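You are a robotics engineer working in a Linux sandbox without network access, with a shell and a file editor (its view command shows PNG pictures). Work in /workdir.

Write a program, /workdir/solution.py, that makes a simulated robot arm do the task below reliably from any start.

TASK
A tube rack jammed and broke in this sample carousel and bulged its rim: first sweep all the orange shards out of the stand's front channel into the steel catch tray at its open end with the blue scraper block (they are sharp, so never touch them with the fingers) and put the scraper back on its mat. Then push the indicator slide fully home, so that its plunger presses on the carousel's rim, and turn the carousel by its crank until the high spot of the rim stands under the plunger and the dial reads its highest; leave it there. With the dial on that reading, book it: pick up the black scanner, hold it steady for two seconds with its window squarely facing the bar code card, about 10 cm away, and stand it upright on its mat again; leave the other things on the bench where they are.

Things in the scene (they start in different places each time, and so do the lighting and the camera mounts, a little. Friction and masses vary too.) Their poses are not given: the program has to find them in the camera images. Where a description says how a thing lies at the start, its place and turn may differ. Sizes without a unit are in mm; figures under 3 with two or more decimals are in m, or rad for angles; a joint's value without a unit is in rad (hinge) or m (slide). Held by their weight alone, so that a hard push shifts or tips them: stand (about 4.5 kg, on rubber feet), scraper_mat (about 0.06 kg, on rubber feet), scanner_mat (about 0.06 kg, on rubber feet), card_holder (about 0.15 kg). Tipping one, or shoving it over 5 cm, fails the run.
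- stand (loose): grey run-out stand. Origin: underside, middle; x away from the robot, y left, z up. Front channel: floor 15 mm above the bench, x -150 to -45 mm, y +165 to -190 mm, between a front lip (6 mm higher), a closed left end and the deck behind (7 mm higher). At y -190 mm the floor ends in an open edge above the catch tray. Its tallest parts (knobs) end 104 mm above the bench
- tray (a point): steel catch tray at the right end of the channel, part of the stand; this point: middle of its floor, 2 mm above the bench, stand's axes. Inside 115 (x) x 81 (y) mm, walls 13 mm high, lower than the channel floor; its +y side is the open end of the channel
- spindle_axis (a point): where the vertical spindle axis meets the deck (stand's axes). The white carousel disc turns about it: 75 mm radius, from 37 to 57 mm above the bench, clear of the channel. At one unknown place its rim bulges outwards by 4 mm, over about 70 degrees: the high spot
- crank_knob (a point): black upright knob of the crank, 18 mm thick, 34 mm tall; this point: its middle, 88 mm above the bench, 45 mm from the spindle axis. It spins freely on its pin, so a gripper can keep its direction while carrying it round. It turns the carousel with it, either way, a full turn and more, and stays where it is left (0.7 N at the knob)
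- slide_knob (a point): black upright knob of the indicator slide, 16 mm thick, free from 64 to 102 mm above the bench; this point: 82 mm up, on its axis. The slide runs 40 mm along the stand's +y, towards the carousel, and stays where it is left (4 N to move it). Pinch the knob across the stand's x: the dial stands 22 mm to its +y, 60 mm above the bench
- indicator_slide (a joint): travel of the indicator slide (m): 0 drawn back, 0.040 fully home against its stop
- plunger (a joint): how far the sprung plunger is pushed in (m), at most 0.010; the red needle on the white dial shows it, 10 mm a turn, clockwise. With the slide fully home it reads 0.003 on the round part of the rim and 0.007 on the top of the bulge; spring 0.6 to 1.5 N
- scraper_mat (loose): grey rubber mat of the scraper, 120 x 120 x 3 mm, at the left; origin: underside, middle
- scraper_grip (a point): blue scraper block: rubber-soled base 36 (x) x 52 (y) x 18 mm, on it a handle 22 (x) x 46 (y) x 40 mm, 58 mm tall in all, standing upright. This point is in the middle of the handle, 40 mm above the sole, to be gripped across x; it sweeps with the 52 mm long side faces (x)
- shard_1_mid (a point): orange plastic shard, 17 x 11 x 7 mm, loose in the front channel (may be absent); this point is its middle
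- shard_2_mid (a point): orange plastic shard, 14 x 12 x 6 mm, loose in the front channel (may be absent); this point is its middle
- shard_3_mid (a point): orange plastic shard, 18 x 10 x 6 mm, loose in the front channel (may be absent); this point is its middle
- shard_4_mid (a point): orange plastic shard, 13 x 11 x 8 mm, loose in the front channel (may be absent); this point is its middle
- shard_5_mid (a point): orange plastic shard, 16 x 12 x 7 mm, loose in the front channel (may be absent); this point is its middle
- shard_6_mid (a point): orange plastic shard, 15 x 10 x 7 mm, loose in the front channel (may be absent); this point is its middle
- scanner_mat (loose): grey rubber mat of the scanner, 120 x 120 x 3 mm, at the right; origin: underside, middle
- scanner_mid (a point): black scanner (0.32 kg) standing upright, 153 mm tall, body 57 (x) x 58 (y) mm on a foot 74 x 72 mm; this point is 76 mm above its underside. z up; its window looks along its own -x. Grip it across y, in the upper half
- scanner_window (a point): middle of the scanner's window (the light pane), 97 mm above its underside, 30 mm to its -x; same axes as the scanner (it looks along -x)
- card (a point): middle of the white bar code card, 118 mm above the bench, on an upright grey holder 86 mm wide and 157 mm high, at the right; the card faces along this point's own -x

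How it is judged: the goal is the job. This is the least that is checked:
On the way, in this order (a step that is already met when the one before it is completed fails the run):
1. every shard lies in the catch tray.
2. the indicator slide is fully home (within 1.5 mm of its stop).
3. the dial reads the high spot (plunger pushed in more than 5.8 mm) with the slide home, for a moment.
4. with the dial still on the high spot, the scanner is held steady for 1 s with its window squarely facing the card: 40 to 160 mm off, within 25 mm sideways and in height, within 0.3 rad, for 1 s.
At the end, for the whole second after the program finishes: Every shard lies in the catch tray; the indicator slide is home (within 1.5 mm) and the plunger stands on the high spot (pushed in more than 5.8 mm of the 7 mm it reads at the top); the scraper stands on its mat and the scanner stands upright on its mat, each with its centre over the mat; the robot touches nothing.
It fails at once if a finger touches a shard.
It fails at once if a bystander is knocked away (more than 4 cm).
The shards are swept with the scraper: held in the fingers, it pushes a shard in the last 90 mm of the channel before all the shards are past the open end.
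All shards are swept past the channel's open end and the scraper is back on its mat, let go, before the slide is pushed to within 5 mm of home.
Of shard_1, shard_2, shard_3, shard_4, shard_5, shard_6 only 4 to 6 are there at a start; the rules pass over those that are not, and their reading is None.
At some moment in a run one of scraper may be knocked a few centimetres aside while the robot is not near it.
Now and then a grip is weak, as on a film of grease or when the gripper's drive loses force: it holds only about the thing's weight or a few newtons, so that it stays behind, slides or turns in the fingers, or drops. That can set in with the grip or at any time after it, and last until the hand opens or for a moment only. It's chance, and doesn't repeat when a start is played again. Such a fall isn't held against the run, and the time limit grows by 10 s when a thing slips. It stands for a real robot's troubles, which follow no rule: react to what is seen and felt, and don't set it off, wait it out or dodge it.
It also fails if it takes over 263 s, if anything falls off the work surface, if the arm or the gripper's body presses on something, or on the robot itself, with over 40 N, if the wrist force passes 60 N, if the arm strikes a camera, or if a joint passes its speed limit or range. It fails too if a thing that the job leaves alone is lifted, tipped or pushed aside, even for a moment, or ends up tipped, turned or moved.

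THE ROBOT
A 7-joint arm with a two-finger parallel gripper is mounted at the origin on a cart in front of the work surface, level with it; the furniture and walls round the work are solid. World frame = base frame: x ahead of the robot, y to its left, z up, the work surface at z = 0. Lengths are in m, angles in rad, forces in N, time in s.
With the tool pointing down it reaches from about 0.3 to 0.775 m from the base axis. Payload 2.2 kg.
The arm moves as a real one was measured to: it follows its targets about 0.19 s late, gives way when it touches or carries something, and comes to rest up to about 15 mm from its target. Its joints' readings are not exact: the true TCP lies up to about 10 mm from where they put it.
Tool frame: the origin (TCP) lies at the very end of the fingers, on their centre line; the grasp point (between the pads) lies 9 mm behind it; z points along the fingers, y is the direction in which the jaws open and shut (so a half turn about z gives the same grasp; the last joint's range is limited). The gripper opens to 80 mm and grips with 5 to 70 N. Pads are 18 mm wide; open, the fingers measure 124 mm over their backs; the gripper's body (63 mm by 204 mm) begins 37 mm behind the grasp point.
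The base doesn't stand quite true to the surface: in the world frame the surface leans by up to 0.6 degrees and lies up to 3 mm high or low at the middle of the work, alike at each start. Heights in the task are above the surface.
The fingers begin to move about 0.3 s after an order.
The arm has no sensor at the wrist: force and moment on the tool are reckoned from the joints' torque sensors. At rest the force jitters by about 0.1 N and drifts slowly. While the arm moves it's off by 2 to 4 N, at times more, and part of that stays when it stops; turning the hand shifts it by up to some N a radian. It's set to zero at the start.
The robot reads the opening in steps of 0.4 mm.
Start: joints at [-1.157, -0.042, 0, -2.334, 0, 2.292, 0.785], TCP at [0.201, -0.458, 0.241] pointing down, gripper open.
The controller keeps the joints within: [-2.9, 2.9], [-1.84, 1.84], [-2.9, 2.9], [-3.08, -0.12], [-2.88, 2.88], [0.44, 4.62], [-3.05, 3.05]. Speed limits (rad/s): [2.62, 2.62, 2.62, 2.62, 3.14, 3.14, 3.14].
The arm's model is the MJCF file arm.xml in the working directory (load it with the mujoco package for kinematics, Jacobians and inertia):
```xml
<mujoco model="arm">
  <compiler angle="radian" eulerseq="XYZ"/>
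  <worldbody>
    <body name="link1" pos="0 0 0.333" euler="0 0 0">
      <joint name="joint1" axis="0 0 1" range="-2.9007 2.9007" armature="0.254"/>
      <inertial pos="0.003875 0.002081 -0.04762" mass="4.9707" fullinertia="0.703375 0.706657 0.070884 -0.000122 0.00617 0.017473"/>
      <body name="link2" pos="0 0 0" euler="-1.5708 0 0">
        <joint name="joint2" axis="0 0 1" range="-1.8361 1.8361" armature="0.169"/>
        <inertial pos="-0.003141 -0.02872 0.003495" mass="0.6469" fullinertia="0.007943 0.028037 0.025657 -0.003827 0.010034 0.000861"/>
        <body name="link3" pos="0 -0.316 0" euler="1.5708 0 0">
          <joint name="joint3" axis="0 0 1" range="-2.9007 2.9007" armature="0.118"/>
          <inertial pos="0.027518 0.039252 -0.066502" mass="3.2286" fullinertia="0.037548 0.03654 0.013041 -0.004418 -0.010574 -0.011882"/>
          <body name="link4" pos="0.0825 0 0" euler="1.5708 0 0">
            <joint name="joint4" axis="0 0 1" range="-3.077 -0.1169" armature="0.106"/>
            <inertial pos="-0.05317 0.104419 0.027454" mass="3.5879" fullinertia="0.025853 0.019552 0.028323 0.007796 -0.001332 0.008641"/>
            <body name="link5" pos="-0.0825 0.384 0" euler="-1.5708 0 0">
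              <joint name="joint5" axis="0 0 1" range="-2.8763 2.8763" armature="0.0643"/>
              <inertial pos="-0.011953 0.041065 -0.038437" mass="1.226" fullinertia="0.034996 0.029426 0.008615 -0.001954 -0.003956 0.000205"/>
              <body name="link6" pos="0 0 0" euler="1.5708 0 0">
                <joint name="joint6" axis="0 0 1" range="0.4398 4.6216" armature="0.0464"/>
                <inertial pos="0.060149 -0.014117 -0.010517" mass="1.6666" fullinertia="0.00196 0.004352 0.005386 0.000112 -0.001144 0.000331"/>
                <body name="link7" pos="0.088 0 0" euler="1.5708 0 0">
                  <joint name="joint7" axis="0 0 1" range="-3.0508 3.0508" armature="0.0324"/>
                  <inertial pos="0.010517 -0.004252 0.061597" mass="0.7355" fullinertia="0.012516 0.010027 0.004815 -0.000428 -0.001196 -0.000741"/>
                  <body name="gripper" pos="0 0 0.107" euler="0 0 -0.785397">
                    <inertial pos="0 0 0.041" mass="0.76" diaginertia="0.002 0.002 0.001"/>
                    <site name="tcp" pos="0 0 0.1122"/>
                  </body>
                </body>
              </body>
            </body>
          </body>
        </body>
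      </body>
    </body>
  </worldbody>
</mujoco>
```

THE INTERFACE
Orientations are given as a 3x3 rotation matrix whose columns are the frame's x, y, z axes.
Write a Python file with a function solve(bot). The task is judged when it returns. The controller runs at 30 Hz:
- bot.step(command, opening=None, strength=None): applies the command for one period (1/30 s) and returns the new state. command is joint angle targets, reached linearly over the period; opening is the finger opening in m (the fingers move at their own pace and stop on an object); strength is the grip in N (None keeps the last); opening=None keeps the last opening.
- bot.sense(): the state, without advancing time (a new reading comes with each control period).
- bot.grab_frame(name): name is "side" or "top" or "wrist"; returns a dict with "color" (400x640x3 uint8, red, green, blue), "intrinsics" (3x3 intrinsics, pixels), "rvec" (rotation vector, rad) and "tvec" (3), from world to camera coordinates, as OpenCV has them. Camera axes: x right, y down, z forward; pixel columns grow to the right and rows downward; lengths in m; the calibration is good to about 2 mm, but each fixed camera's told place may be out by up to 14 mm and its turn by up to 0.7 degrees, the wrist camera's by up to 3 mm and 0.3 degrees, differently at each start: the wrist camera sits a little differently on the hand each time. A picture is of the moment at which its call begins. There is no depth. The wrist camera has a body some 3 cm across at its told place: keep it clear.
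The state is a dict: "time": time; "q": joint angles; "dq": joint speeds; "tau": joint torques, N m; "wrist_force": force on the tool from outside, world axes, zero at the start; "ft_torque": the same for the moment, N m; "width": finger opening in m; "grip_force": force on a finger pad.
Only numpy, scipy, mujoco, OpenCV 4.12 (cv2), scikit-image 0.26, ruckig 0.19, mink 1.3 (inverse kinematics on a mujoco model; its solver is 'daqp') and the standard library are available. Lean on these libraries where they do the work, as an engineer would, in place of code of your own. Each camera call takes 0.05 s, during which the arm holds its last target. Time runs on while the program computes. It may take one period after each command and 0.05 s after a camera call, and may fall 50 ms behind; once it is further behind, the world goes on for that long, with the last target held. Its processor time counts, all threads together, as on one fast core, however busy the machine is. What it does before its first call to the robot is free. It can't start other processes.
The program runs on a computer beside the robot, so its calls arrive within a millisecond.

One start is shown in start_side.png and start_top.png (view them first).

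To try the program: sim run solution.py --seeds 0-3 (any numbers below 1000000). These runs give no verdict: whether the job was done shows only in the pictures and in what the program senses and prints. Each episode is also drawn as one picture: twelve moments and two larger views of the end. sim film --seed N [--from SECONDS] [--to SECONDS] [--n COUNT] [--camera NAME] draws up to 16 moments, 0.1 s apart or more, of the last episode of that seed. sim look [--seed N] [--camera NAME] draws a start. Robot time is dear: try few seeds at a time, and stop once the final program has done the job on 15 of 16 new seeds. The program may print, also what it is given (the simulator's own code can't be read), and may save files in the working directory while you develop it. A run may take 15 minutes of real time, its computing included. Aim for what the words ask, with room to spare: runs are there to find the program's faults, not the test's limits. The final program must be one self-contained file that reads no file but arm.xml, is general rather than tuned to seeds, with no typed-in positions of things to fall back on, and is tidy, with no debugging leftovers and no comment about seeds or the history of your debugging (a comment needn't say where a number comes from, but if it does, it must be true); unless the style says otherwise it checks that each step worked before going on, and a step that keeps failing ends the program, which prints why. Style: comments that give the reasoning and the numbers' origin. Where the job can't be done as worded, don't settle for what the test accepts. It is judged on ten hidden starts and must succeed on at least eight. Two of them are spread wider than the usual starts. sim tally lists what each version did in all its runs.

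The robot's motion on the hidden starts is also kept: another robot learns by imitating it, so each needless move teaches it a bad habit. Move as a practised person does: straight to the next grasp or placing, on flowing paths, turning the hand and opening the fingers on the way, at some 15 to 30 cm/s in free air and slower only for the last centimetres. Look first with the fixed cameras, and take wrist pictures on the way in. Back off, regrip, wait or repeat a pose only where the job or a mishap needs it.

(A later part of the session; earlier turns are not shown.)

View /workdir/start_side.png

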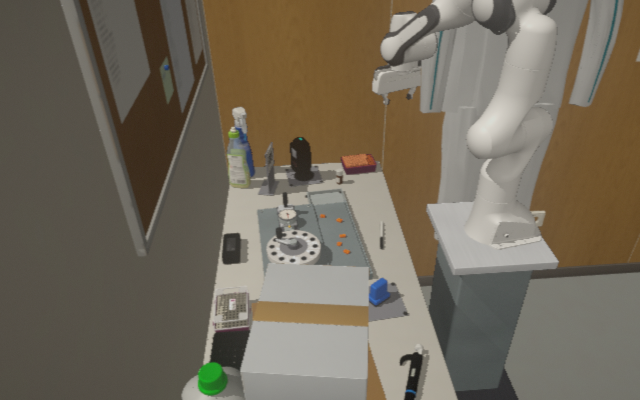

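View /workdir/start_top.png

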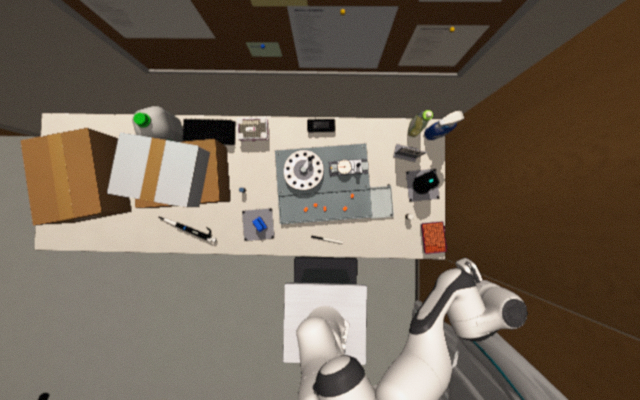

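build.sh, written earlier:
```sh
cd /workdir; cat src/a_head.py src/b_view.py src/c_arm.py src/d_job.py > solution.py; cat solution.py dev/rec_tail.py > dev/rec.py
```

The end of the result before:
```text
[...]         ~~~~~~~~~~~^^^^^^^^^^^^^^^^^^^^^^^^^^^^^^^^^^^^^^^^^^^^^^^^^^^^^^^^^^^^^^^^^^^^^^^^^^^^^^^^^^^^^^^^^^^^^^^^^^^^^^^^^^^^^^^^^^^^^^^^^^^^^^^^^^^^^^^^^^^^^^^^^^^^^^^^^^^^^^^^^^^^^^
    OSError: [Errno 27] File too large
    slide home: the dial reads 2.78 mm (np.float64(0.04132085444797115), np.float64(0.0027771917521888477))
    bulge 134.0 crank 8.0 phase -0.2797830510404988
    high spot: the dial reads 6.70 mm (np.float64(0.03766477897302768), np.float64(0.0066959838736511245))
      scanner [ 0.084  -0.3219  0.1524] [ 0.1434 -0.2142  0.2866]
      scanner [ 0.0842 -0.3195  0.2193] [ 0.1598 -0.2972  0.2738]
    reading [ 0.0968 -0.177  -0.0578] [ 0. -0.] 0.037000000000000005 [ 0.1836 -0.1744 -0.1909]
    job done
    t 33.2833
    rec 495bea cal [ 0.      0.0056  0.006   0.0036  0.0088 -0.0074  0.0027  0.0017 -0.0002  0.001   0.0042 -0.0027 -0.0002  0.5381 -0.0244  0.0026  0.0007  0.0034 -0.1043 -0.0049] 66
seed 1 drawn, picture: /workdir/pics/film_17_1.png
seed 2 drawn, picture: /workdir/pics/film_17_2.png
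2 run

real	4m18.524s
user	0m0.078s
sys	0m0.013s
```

```bash
cd /workdir; wc -l solution.py src/*; ls -la data/run*; python - <<'E'
s=open('dev/rec_tail.py').read()
s=s.replace("    pickle.dump(","    for n, st, f in pics: f['color'] = cv2.imencode('.jpg', f['color'], [cv2.IMWRITE_JPEG_QUALITY, 98, cv2.IMWRITE_JPEG_SAMPLING_FACTOR, cv2.IMWRITE_JPEG_SAMPLING_FACTOR_444])[1]\n    pickle.dump(")
open('dev/rec_tail.py','w').write(s)
s=open('dev/util.py').read()+'''
def read_run(h):
    R=pickle.load(open(f'/workdir/data/run_{h}.pkl','rb'))
    for n,s,f in R['pics']:
        if f['color'].ndim<3: f['color']=cv2.imdecode(f['color'],1)
    return R
''';open('dev/util.py','w').write(s)
E
sed -i "s#pickle.load(open(f'data/run_{h}.pkl','rb'))#read_run(h)#" dev/load.py; sed -i "s#pickle.load(open(f'data/run_{sys.argv\[1\]}.pkl','rb'))#read_run(sys.argv[1])#" dev/show.py; sim film --seed 2 --from 25 --to 33 --n 16 --camera wrist; sim film --seed 2 --from 26 --to 33 --n 8 --camera side
```

View /workdir/pics/film_17_2.png

```text
  1299 solution.py
    94 src/a_head.py
   343 src/b_view.py
   291 src/c_arm.py
   571 src/d_job.py
  2598 total
-rw-r--r-- 1 agent agent 67108864 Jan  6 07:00 data/run_495bea.pkl
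-rw-r--r-- 1 agent agent 66261366 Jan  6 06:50 data/run_739b94.pkl
-rw-r--r-- 1 agent agent 67108864 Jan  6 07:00 data/run_91b39d.pkl
picture: /workdir/pics/part_0_2.png
picture: /workdir/pics/part_1_2.png
```

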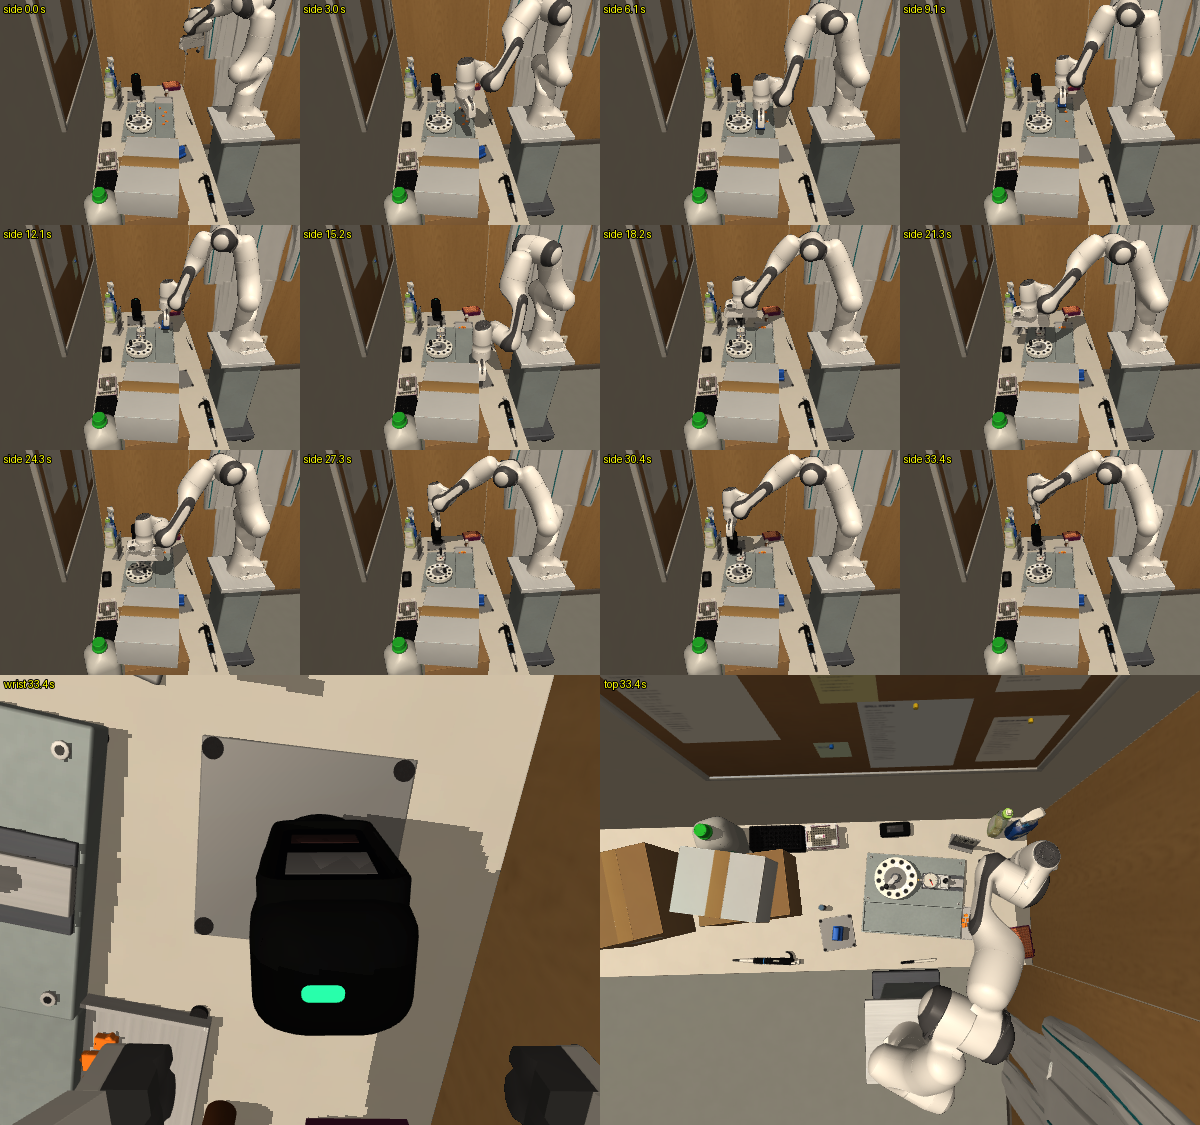

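View /workdir/pics/part_0_2.png

View /workdir/pics/part_1_2.png

```bash
cd /workdir; rm data/run_495bea.pkl data/run_91b39d.pkl; sh dev/build.sh; time sim run dev/rec.py --seeds 2-5
```

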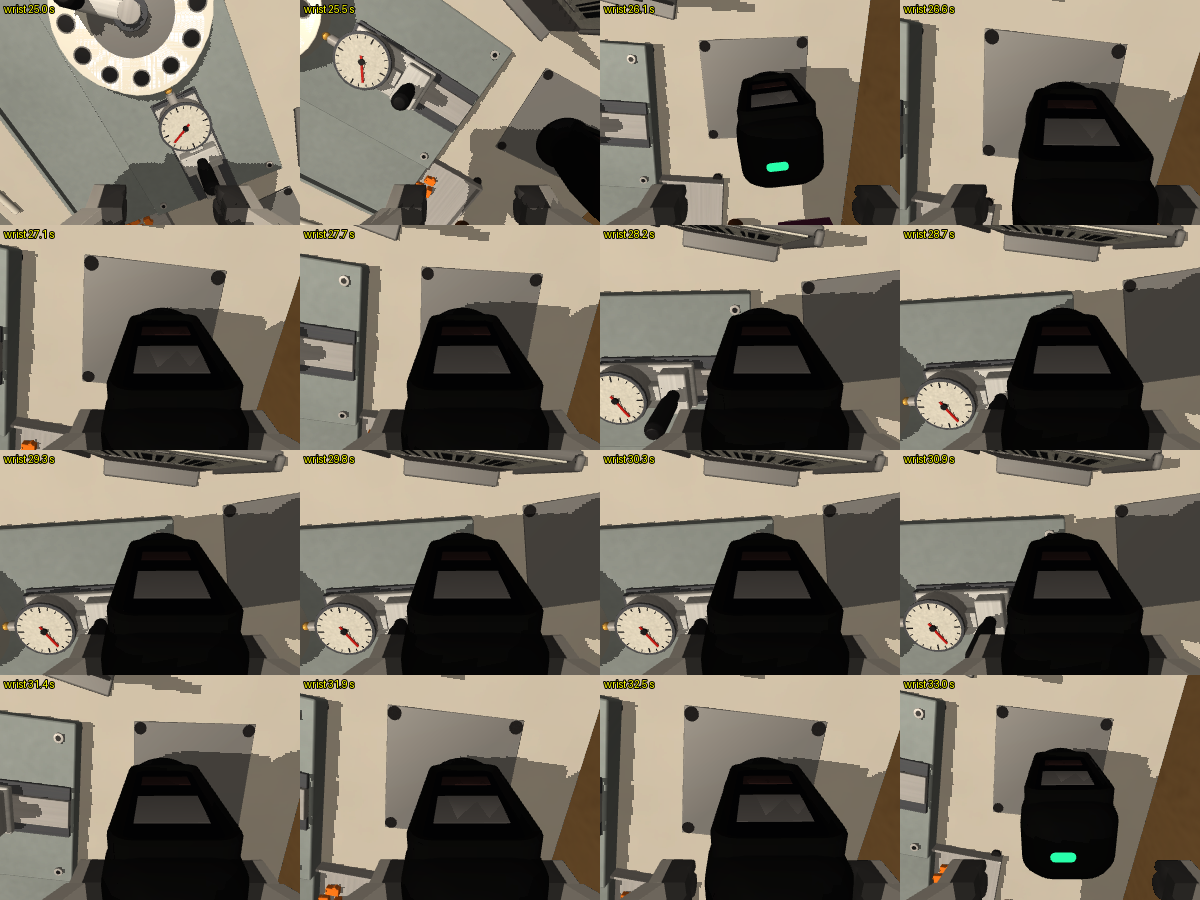

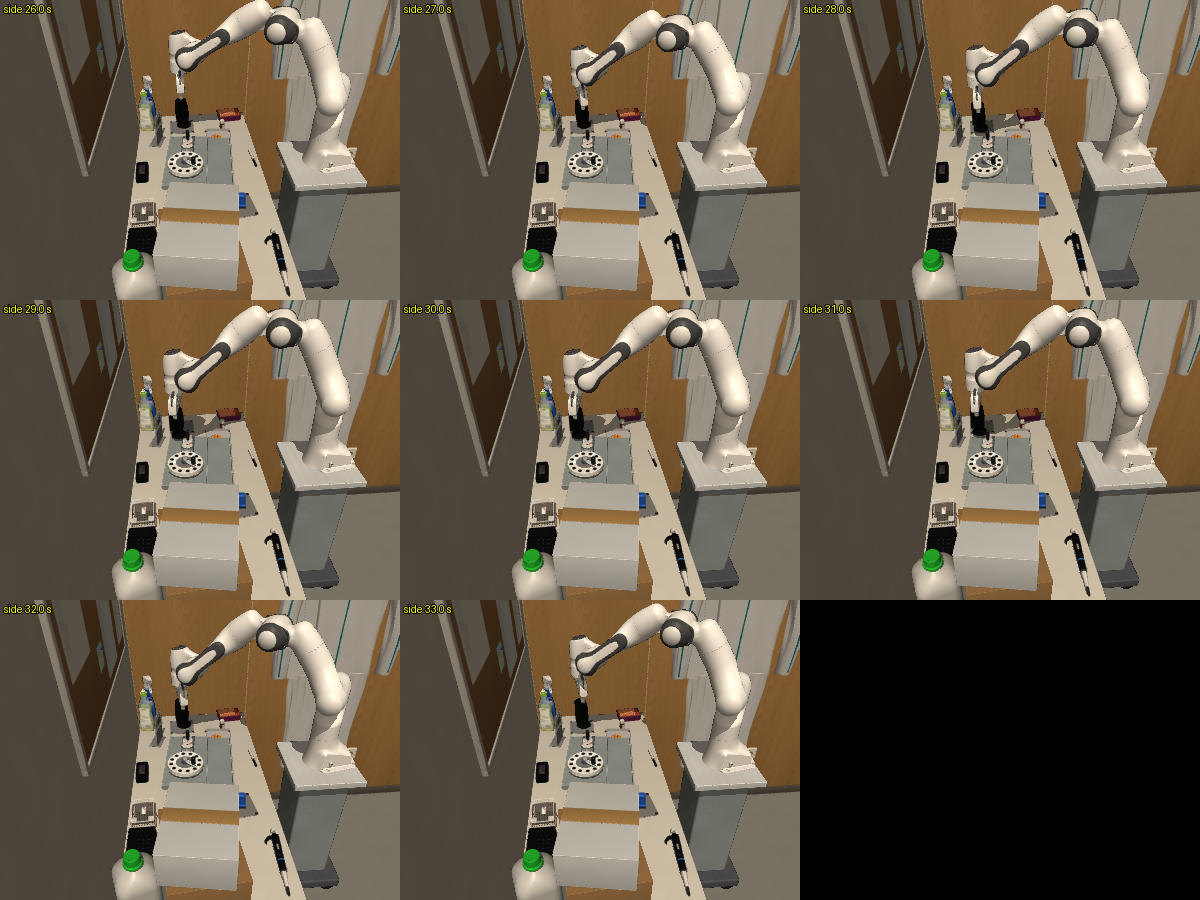

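```text
seed 2: ran (34.79 s, 0.19 s of it while the program computed)
  peaks (forces smoothed over 0.04 s; joint_speed as a share of its limit): {'wrist_N': 8.75, 'joint_speed': 0.52}
  printed:
    slide home: the dial reads 2.78 mm (np.float64(0.04136770307402636), np.float64(0.0027758909299968764))
    bulge 134.0 crank 8.0 phase -0.28918189851599047
    high spot: the dial reads 6.71 mm (np.float64(0.03776413954384901), np.float64(0.006711581897943988))
      scanner [ 0.0837 -0.3221  0.1545] [ 0.1434 -0.2143  0.2868]
      scanner [ 0.084  -0.3196  0.2221] [ 0.1598 -0.2973  0.2739]
    reading [ 0.0968 -0.177  -0.0578] [ 0. -0.] 0.037000000000000005 [ 0.1836 -0.1744 -0.1909]
    job done
    t 33.2917
    rec 495bea cal [ 0.      0.0049  0.0066  0.003   0.009  -0.0075  0.0025  0.0017 -0.0002  0.001   0.0047 -0.0025 -0.0002  0.538  -0.024   0.0028  0.0007  0.0045 -0.1033 -0.005 ] 66
seed 3: ran (37.42 s, 0.2 s of it while the program computed)
  peaks (forces smoothed over 0.04 s; joint_speed as a share of its limit): {'wrist_N': 8.62, 'joint_speed': 0.51}
  printed:
    slide home: the dial reads 2.77 mm (np.float64(0.04081265215011888), np.float64(0.002771012049519428))
    bulge 126.0 crank 334.5 phase -9.280133160579021
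    high spot: the dial reads 6.65 mm (np.float64(0.0399799810785076), np.float64(0.006649636315695316))
      scanner [-0.0171 -0.4199 -0.4741] [ 0.0592 -0.3909  0.2815]
      scanner [-0.0172 -0.4197 -0.4885] [ 0.0582 -0.4311  0.271 ]
    reading [-0.0073 -0.2565 -0.4412] [ 0. -0.] 0.023 [ 0.1102 -0.312  -0.4412]
    job done
    t 35.925
    rec 78e5c3 cal [ 0.      0.006   0.0037 -0.0004  0.0118 -0.0017  0.0023 -0.0001  0.0002  0.0011  0.0002  0.0005  0.0006  0.5395  0.0623  0.0033  0.0014  0.0025  0.0703 -0.162 ] 50
seed 4: ran (38.09 s, 0.16 s of it while the program computed)
  peaks (forces smoothed over 0.04 s; joint_speed as a share of its limit): {'wrist_N': 8.4, 'joint_speed': 0.56}
  printed:
    slide home: the dial reads 2.77 mm (np.float64(0.04051450150530775), np.float64(0.0027685017393481665))
    bulge 79.0 crank 9.0 phase 3.6913727563990277
    high spot: the dial reads 6.69 mm (np.float64(0.040256438397976185), np.float64(0.006685736344890308))
      scanner [ 0.0126 -0.3502  0.1606] [ 0.0835 -0.3136  0.2814]
    reading [ 0.0076 -0.2404  0.    ] [0. 0.] 0.023 [ 0.1376 -0.2404  0.    ]
    job done
    t 36.6333
    rec a33b1f cal [ 0.      0.0052  0.0047 -0.0008  0.013  -0.0015  0.0031 -0.0002  0.      0.0001  0.0006  0.0009  0.0009  0.5579 -0.0147  0.0005  0.0009  0.0026 -0.1066  0.0644] 51
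seed 5: ran (24.93 s, 0.1 s of it while the program computed)
  peaks (forces smoothed over 0.04 s; joint_speed as a share of its limit): {'wrist_N': 9.6, 'joint_speed': 0.49}
  printed:
    stopped: the scraper is not on its mat
    t 23.5333
    rec 70e914 cal [ 0.      0.0048 -0.0003 -0.0023  0.0128 -0.0013 -0.0012 -0.0014 -0.0006  0.0003 -0.0012 -0.0003 -0.0001  0.5635  0.0256  0.0009 -0.001   0.0015 -0.0631 -0.1671] 35
seed 2 drawn, picture: /workdir/pics/film_21_2.png
seed 3 drawn, picture: /workdir/pics/film_21_3.png
seed 4 drawn, picture: /workdir/pics/film_21_4.png
seed 5 drawn, picture: /workdir/pics/film_21_5.png
4 run

real	5m16.397s
user	0m0.074s
sys	0m0.033s
```

```bash
cd /workdir; python dev/show.py 70e914; cat > dev/x.py <<'E'
from load import *
R,V=load('70e914');j=R['job'];print(j['mat'],j['scraper']);I=[]
for n,s,f in R['pics']:
    if n=='top':
        v=View.as_told(f).seen_from(j['stand']);print(s['time'],find_scraper(v,j['mat'],.2,False));I.append(cv2.resize(v.color[100:290,200:470],None,fx=2.3,fy=2.3))
save('a',grid(I,3))
E
python dev/x.py
```

View /workdir/pics/a.png

View /workdir/pics/w.png

```text
[-0.2339  0.286  -0.0198] [-0.1572  0.2667  0.1274]
0.0 [-0.2462  0.2942  0.3168]
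8.95 None
13.3667 None
16.0167 None
20.15 [-0.2344  0.285   0.0201]
23.4833 [-0.1572  0.2667  0.1274]
```

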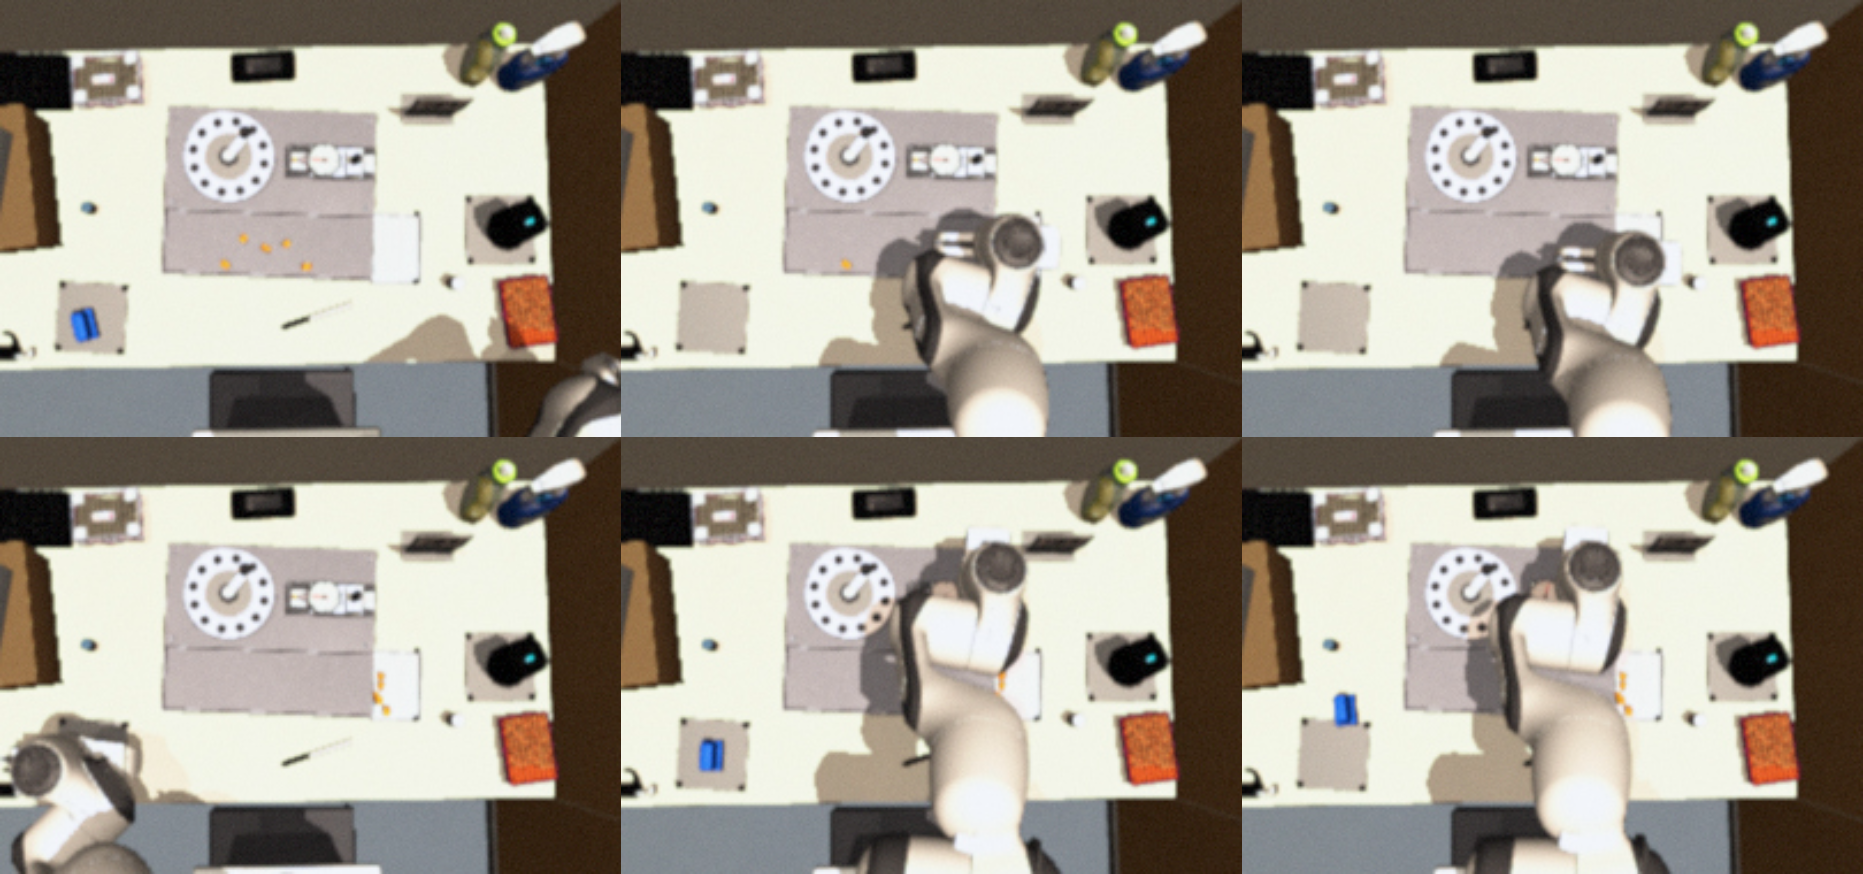

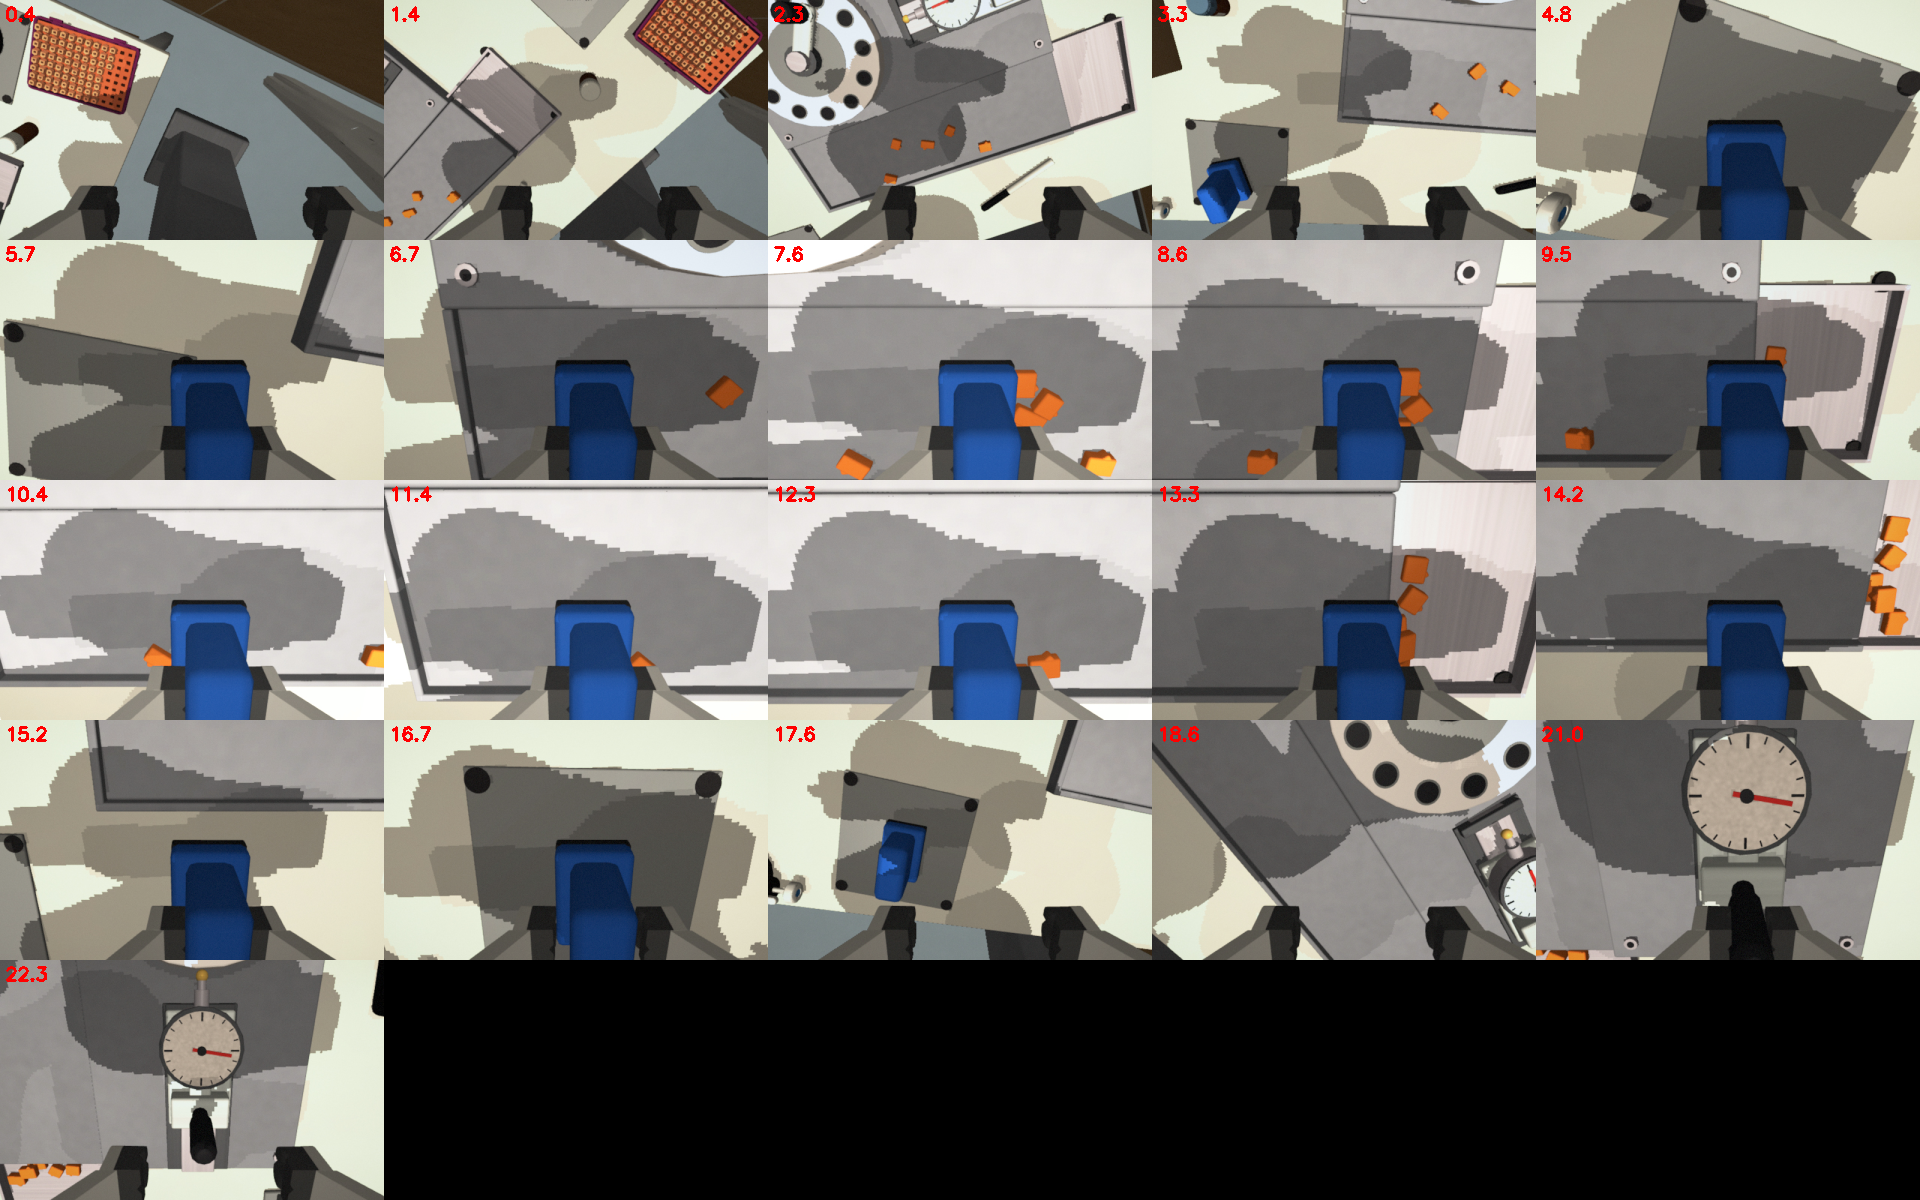

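```bash
cd /workdir; cat > dev/x.py <<'E'
from load import *
R,V=load('70e914')
for v in V:
    if v.t>19: 
        red=np.argwhere(v.tinted('red').T);print(round(v.t,2),read_dial(v),len(red),v.spots.round(), v.color[126,352],v.color[100,352],v.color[135,400])
I=[]
for h in ('495bea','78e5c3','a33b1f'):
    R,V=load(h);j=R['job'];print(h)
    g=[i for i,v in enumerate(V) if abs(v.width-.058)<.006 and v.hand[1]<-.15 and v.hand[2]>.1 and v.t>25]
    for i in range(g[0]-7,len(V)):
        v=V[i];p=v.on_plane(v.spots[:,:2],DISC_Z)-SPINDLE;k=(abs(np.linalg.norm(p,axis=1)-.06)<.004)&(v.spots[:,2]>15)
        print(round(v.t,2),v.hand,v.width,find_scanner(v,j['scanner'],.1,True),read_dial(v),np.degrees(wrap(np.arctan2(p[k,1],p[k,0])+np.pi/12,np.pi/6)).round(1))
    I+=[(255*(V[i].color/255)**.6).astype(np.uint8) for i in (g[0]-1,g[0],g[8],-1)]
save('a',grid(I,3))
E
python dev/x.py
```

View /workdir/pics/a.png

```text
19.2 (np.float64(0.005732304988126671), np.float64(-3.350368889659533e-05)) 255 [[218. 272.   9.]
 [499. 256.   9.]
 [361. 138.  15.]] [175 159 143] [178 162 145] [185 170 151]
21.03 (np.float64(0.04062204200583626), np.float64(0.002769792109302004)) 639 [[351. 127.  24.]] [35 34 30] [185 171 153] [166  30  24]
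21.68 (np.float64(0.040281784994044126), np.float64(0.002754511973190081)) 633 [[352. 127.  24.]] [38 36 35] [182 168 150] [168  34  34]
22.0 (np.float64(0.04030375208087876), np.float64(0.0027547954789770737)) 530 [[345. 127.  22.]] [38 31 28] [180 164 148] [164  35  32]
22.32 (np.float64(0.039990380075490745), np.float64(0.0027547356666741836)) 252 [[336. 152.  16.]] [173 157 141] [182 163 148] [60 61 57]
22.63 (np.float64(0.04015213049077575), np.float64(0.0027520931679586576)) 308 [[342. 115.  17.]] [185 167 150] [174 160 142] [173 156 137]
495bea
24.21 [0.0085 0.0877 0.0942 1.5703] 0.04212 None None [-3.3 -1.7 -2.9 -2.3]
24.52 [0.0084 0.0799 0.1555 1.5459] 0.04212 None None [-3.7 -1.  -3.9 -1.  -3.6 -1.3 -3.  -2.1]
24.84 [0.0215 0.0164 0.1943 1.2942] 0.04212 None None [-1.8 -2.8 -3.7 -1.1 -0.7 -4.2 -4.4]
25.16 [ 0.0392 -0.071   0.1952  0.9586] 0.04212 None (np.float64(0.037802869473617454), np.float64(0.006711602213052226)) [-0.6 -1.3 -0.4 -2.3]
25.48 [ 0.0568 -0.1578  0.1952  0.6236] 0.04212 None (np.float64(0.03699801045250731), np.float64(0.0066882171045867)) [-0.7]
25.79 [ 0.0741 -0.2449  0.1954  0.2885] 0.06591 [ 0.0837 -0.3221  0.1545] None []
26.11 [ 0.0852 -0.3121  0.1827  0.0706] 0.07995 [ 0.084  -0.3196  0.2221] None []
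26.89 [ 0.0832 -0.3206  0.1165  0.2204] 0.054599999999999996 None None []
27.21 [ 0.0837 -0.3203  0.1219  0.2211] 0.054599999999999996 None None []
27.52 [ 0.0858 -0.3154  0.1498  0.2144] 0.054599999999999996 None None []
27.84 [ 0.0887 -0.267   0.1502  0.1183] 0.054599999999999996 None None []
28.16 [ 0.0941 -0.2103  0.1494  0.0063] 0.054599999999999996 None None []
28.48 [ 0.097  -0.1771  0.1501 -0.0575] 0.054599999999999996 None None []
28.79 [ 0.097  -0.1769  0.15   -0.0582] 0.054599999999999996 None None []
29.11 [ 0.097  -0.1769  0.15   -0.0582] 0.054599999999999996 None None []
29.43 [ 0.097  -0.1769  0.15   -0.0582] 0.054599999999999996 None None []
29.74 [ 0.097  -0.1769  0.15   -0.0582] 0.054599999999999996 None None []
30.06 [ 0.097  -0.1769  0.15   -0.0582] 0.054599999999999996 None None []
30.38 [ 0.0971 -0.1769  0.15   -0.0582] 0.054599999999999996 None None []
30.69 [ 0.0971 -0.1769  0.15   -0.0582] 0.054599999999999996 None None []
31.01 [ 0.0946 -0.1995  0.1512 -0.009 ] 0.054599999999999996 None None []
31.32 [ 0.089  -0.2579  0.1509  0.1013] 0.054599999999999996 None None []
31.64 [ 0.0849 -0.3091  0.1485  0.2051] 0.054599999999999996 None None []
31.96 [ 0.084  -0.3202  0.1223  0.2225] 0.054599999999999996 None None []
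32.48 [ 0.0841 -0.3202  0.116   0.2227] 0.06708 None None []
32.79 [ 0.0835 -0.32    0.1256  0.2227] 0.07995 None None []
33.11 [ 0.0841 -0.3203  0.1761  0.2226] 0.07995 [ 0.0844 -0.317   0.2203] None []
78e5c3
26.64 [ 0.0112 -0.06    0.1951  1.0843] 0.04212 None (np.float64(0.03995306353664817), np.float64(0.006648764752538806)) [-3.6 -3.7]
26.96 [ 0.005  -0.1482  0.1961  0.8184] 0.04212 None None []
27.27 [-0.0012 -0.237   0.1948  0.5523] 0.06591 None None []
27.59 [-0.0075 -0.3257  0.1953  0.2863] 0.07995 None None []
27.91 [-0.0135 -0.404   0.1901  0.0516] 0.07995 [-0.0171 -0.4199 -0.4741] None []
28.23 [-0.0143 -0.4285  0.173  -0.0222] 0.07995 None None []
28.54 [-0.0157 -0.4292  0.1796 -0.1524] 0.07995 [-0.0172 -0.4197 -0.4885] None []
29.52 [-0.0178 -0.4199  0.1166 -0.4911] 0.054599999999999996 None None []
29.84 [-0.0175 -0.42    0.121  -0.491 ] 0.054599999999999996 None None []
30.16 [-0.0152 -0.4011  0.1368 -0.4807] 0.054599999999999996 None None []
30.48 [-0.0127 -0.3432  0.136  -0.4656] 0.054599999999999996 None None []
30.79 [-0.0093 -0.2877  0.1357 -0.4498] 0.054599999999999996 None None []
31.11 [-0.0072 -0.2562  0.1359 -0.4403] 0.054599999999999996 None None []
31.43 [-0.0072 -0.2562  0.1359 -0.4402] 0.054599999999999996 None None []
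31.74 [-0.0072 -0.2562  0.1359 -0.4403] 0.054599999999999996 None None []
32.06 [-0.0072 -0.2562  0.1359 -0.4403] 0.054599999999999996 None None []
32.38 [-0.0072 -0.2562  0.1359 -0.4402] 0.054599999999999996 None None []
32.69 [-0.0072 -0.2562  0.1359 -0.4403] 0.054599999999999996 None None []
33.01 [-0.0072 -0.2562  0.1359 -0.4402] 0.054599999999999996 None None []
33.33 [-0.0072 -0.2562  0.1359 -0.4403] 0.054599999999999996 None None []
33.64 [-0.0081 -0.2801  0.1378 -0.4509] 0.054599999999999996 None None []
33.96 [-0.0124 -0.3376  0.1362 -0.4663] 0.054599999999999996 None None []
34.27 [-0.0152 -0.3935  0.1364 -0.4817] 0.054599999999999996 None None []
34.59 [-0.018  -0.4199  0.1215 -0.4902] 0.054599999999999996 None None []
35.11 [-0.0174 -0.4202  0.1159 -0.4901] 0.06708 None None []
35.42 [-0.0177 -0.4201  0.1258 -0.4901] 0.07995 None None []
35.74 [-0.0172 -0.4205  0.1763 -0.4901] 0.07995 [-0.0154 -0.4178 -0.4535] None []
a33b1f
28.05 [0.0025 0.0452 0.0926 1.8754] 0.04212 None None [2.2 2.1 2.3 2.3 2.3]
28.37 [0.0018 0.0395 0.1547 1.8397] 0.04212 None None [2.2 2.3 2.1 2.2 2.4 2.2 2.5 2.2 2.4 2.2 2.4]
28.68 [ 0.0032 -0.0191  0.1939  1.5555] 0.04212 None (np.float64(0.040256438397976185), np.float64(0.006677198044765769)) [2.2 2.2 2.3 2.1 2.2]
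29.0 [ 0.0054 -0.0989  0.1954  1.1751] 0.04212 None (np.float64(0.039890712651958635), np.float64(0.0066733880220163355)) []
29.32 [ 0.0078 -0.1782  0.1948  0.795 ] 0.06591 None None []
29.63 [ 0.0098 -0.258   0.195   0.4148] 0.07995 None None []
29.95 [ 0.0112 -0.3285  0.1892  0.0769] 0.07995 [ 0.0126 -0.3502  0.1606] None []
30.83 [ 0.0127 -0.3505  0.1169  0.158 ] 0.05499 None None []
31.15 [ 0.0124 -0.3503  0.121   0.158 ] 0.054599999999999996 None None []
31.47 [ 0.0116 -0.3333  0.1365  0.1309] 0.054599999999999996 None None []
31.78 [ 0.0087 -0.274   0.136   0.0494] 0.054599999999999996 None None []
32.1 [ 0.0074 -0.2414  0.1355 -0.0001] 0.054599999999999996 None None []
32.42 [ 0.0075 -0.2412  0.1355 -0.0006] 0.054599999999999996 None None []
32.73 [ 0.0075 -0.2412  0.1355 -0.0006] 0.054599999999999996 None None []
33.05 [ 0.0075 -0.2412  0.1355 -0.0006] 0.054599999999999996 None None []
33.37 [ 0.0075 -0.2412  0.1355 -0.0006] 0.054599999999999996 None None []
33.68 [ 0.0075 -0.2411  0.1355 -0.0006] 0.054599999999999996 None None []
34.0 [ 0.0075 -0.241   0.1355 -0.0003] 0.054599999999999996 None None []
34.32 [ 0.0076 -0.2409  0.1355 -0.0002] 0.054599999999999996 None None []
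34.63 [ 0.0102 -0.261   0.1385  0.0384] 0.054599999999999996 None None []
34.95 [ 0.0108 -0.321   0.137   0.1189] 0.054599999999999996 None None []
35.27 [ 0.0123 -0.3493  0.123   0.1609] 0.054599999999999996 None None []
35.82 [ 0.0126 -0.3495  0.116   0.1608] 0.06708 None None []
36.13 [ 0.0129 -0.3497  0.1262  0.1608] 0.07995 None None []
36.45 [ 0.0132 -0.3499  0.1766  0.1608] 0.07995 [ 0.0123 -0.3473  0.1865] None []
```

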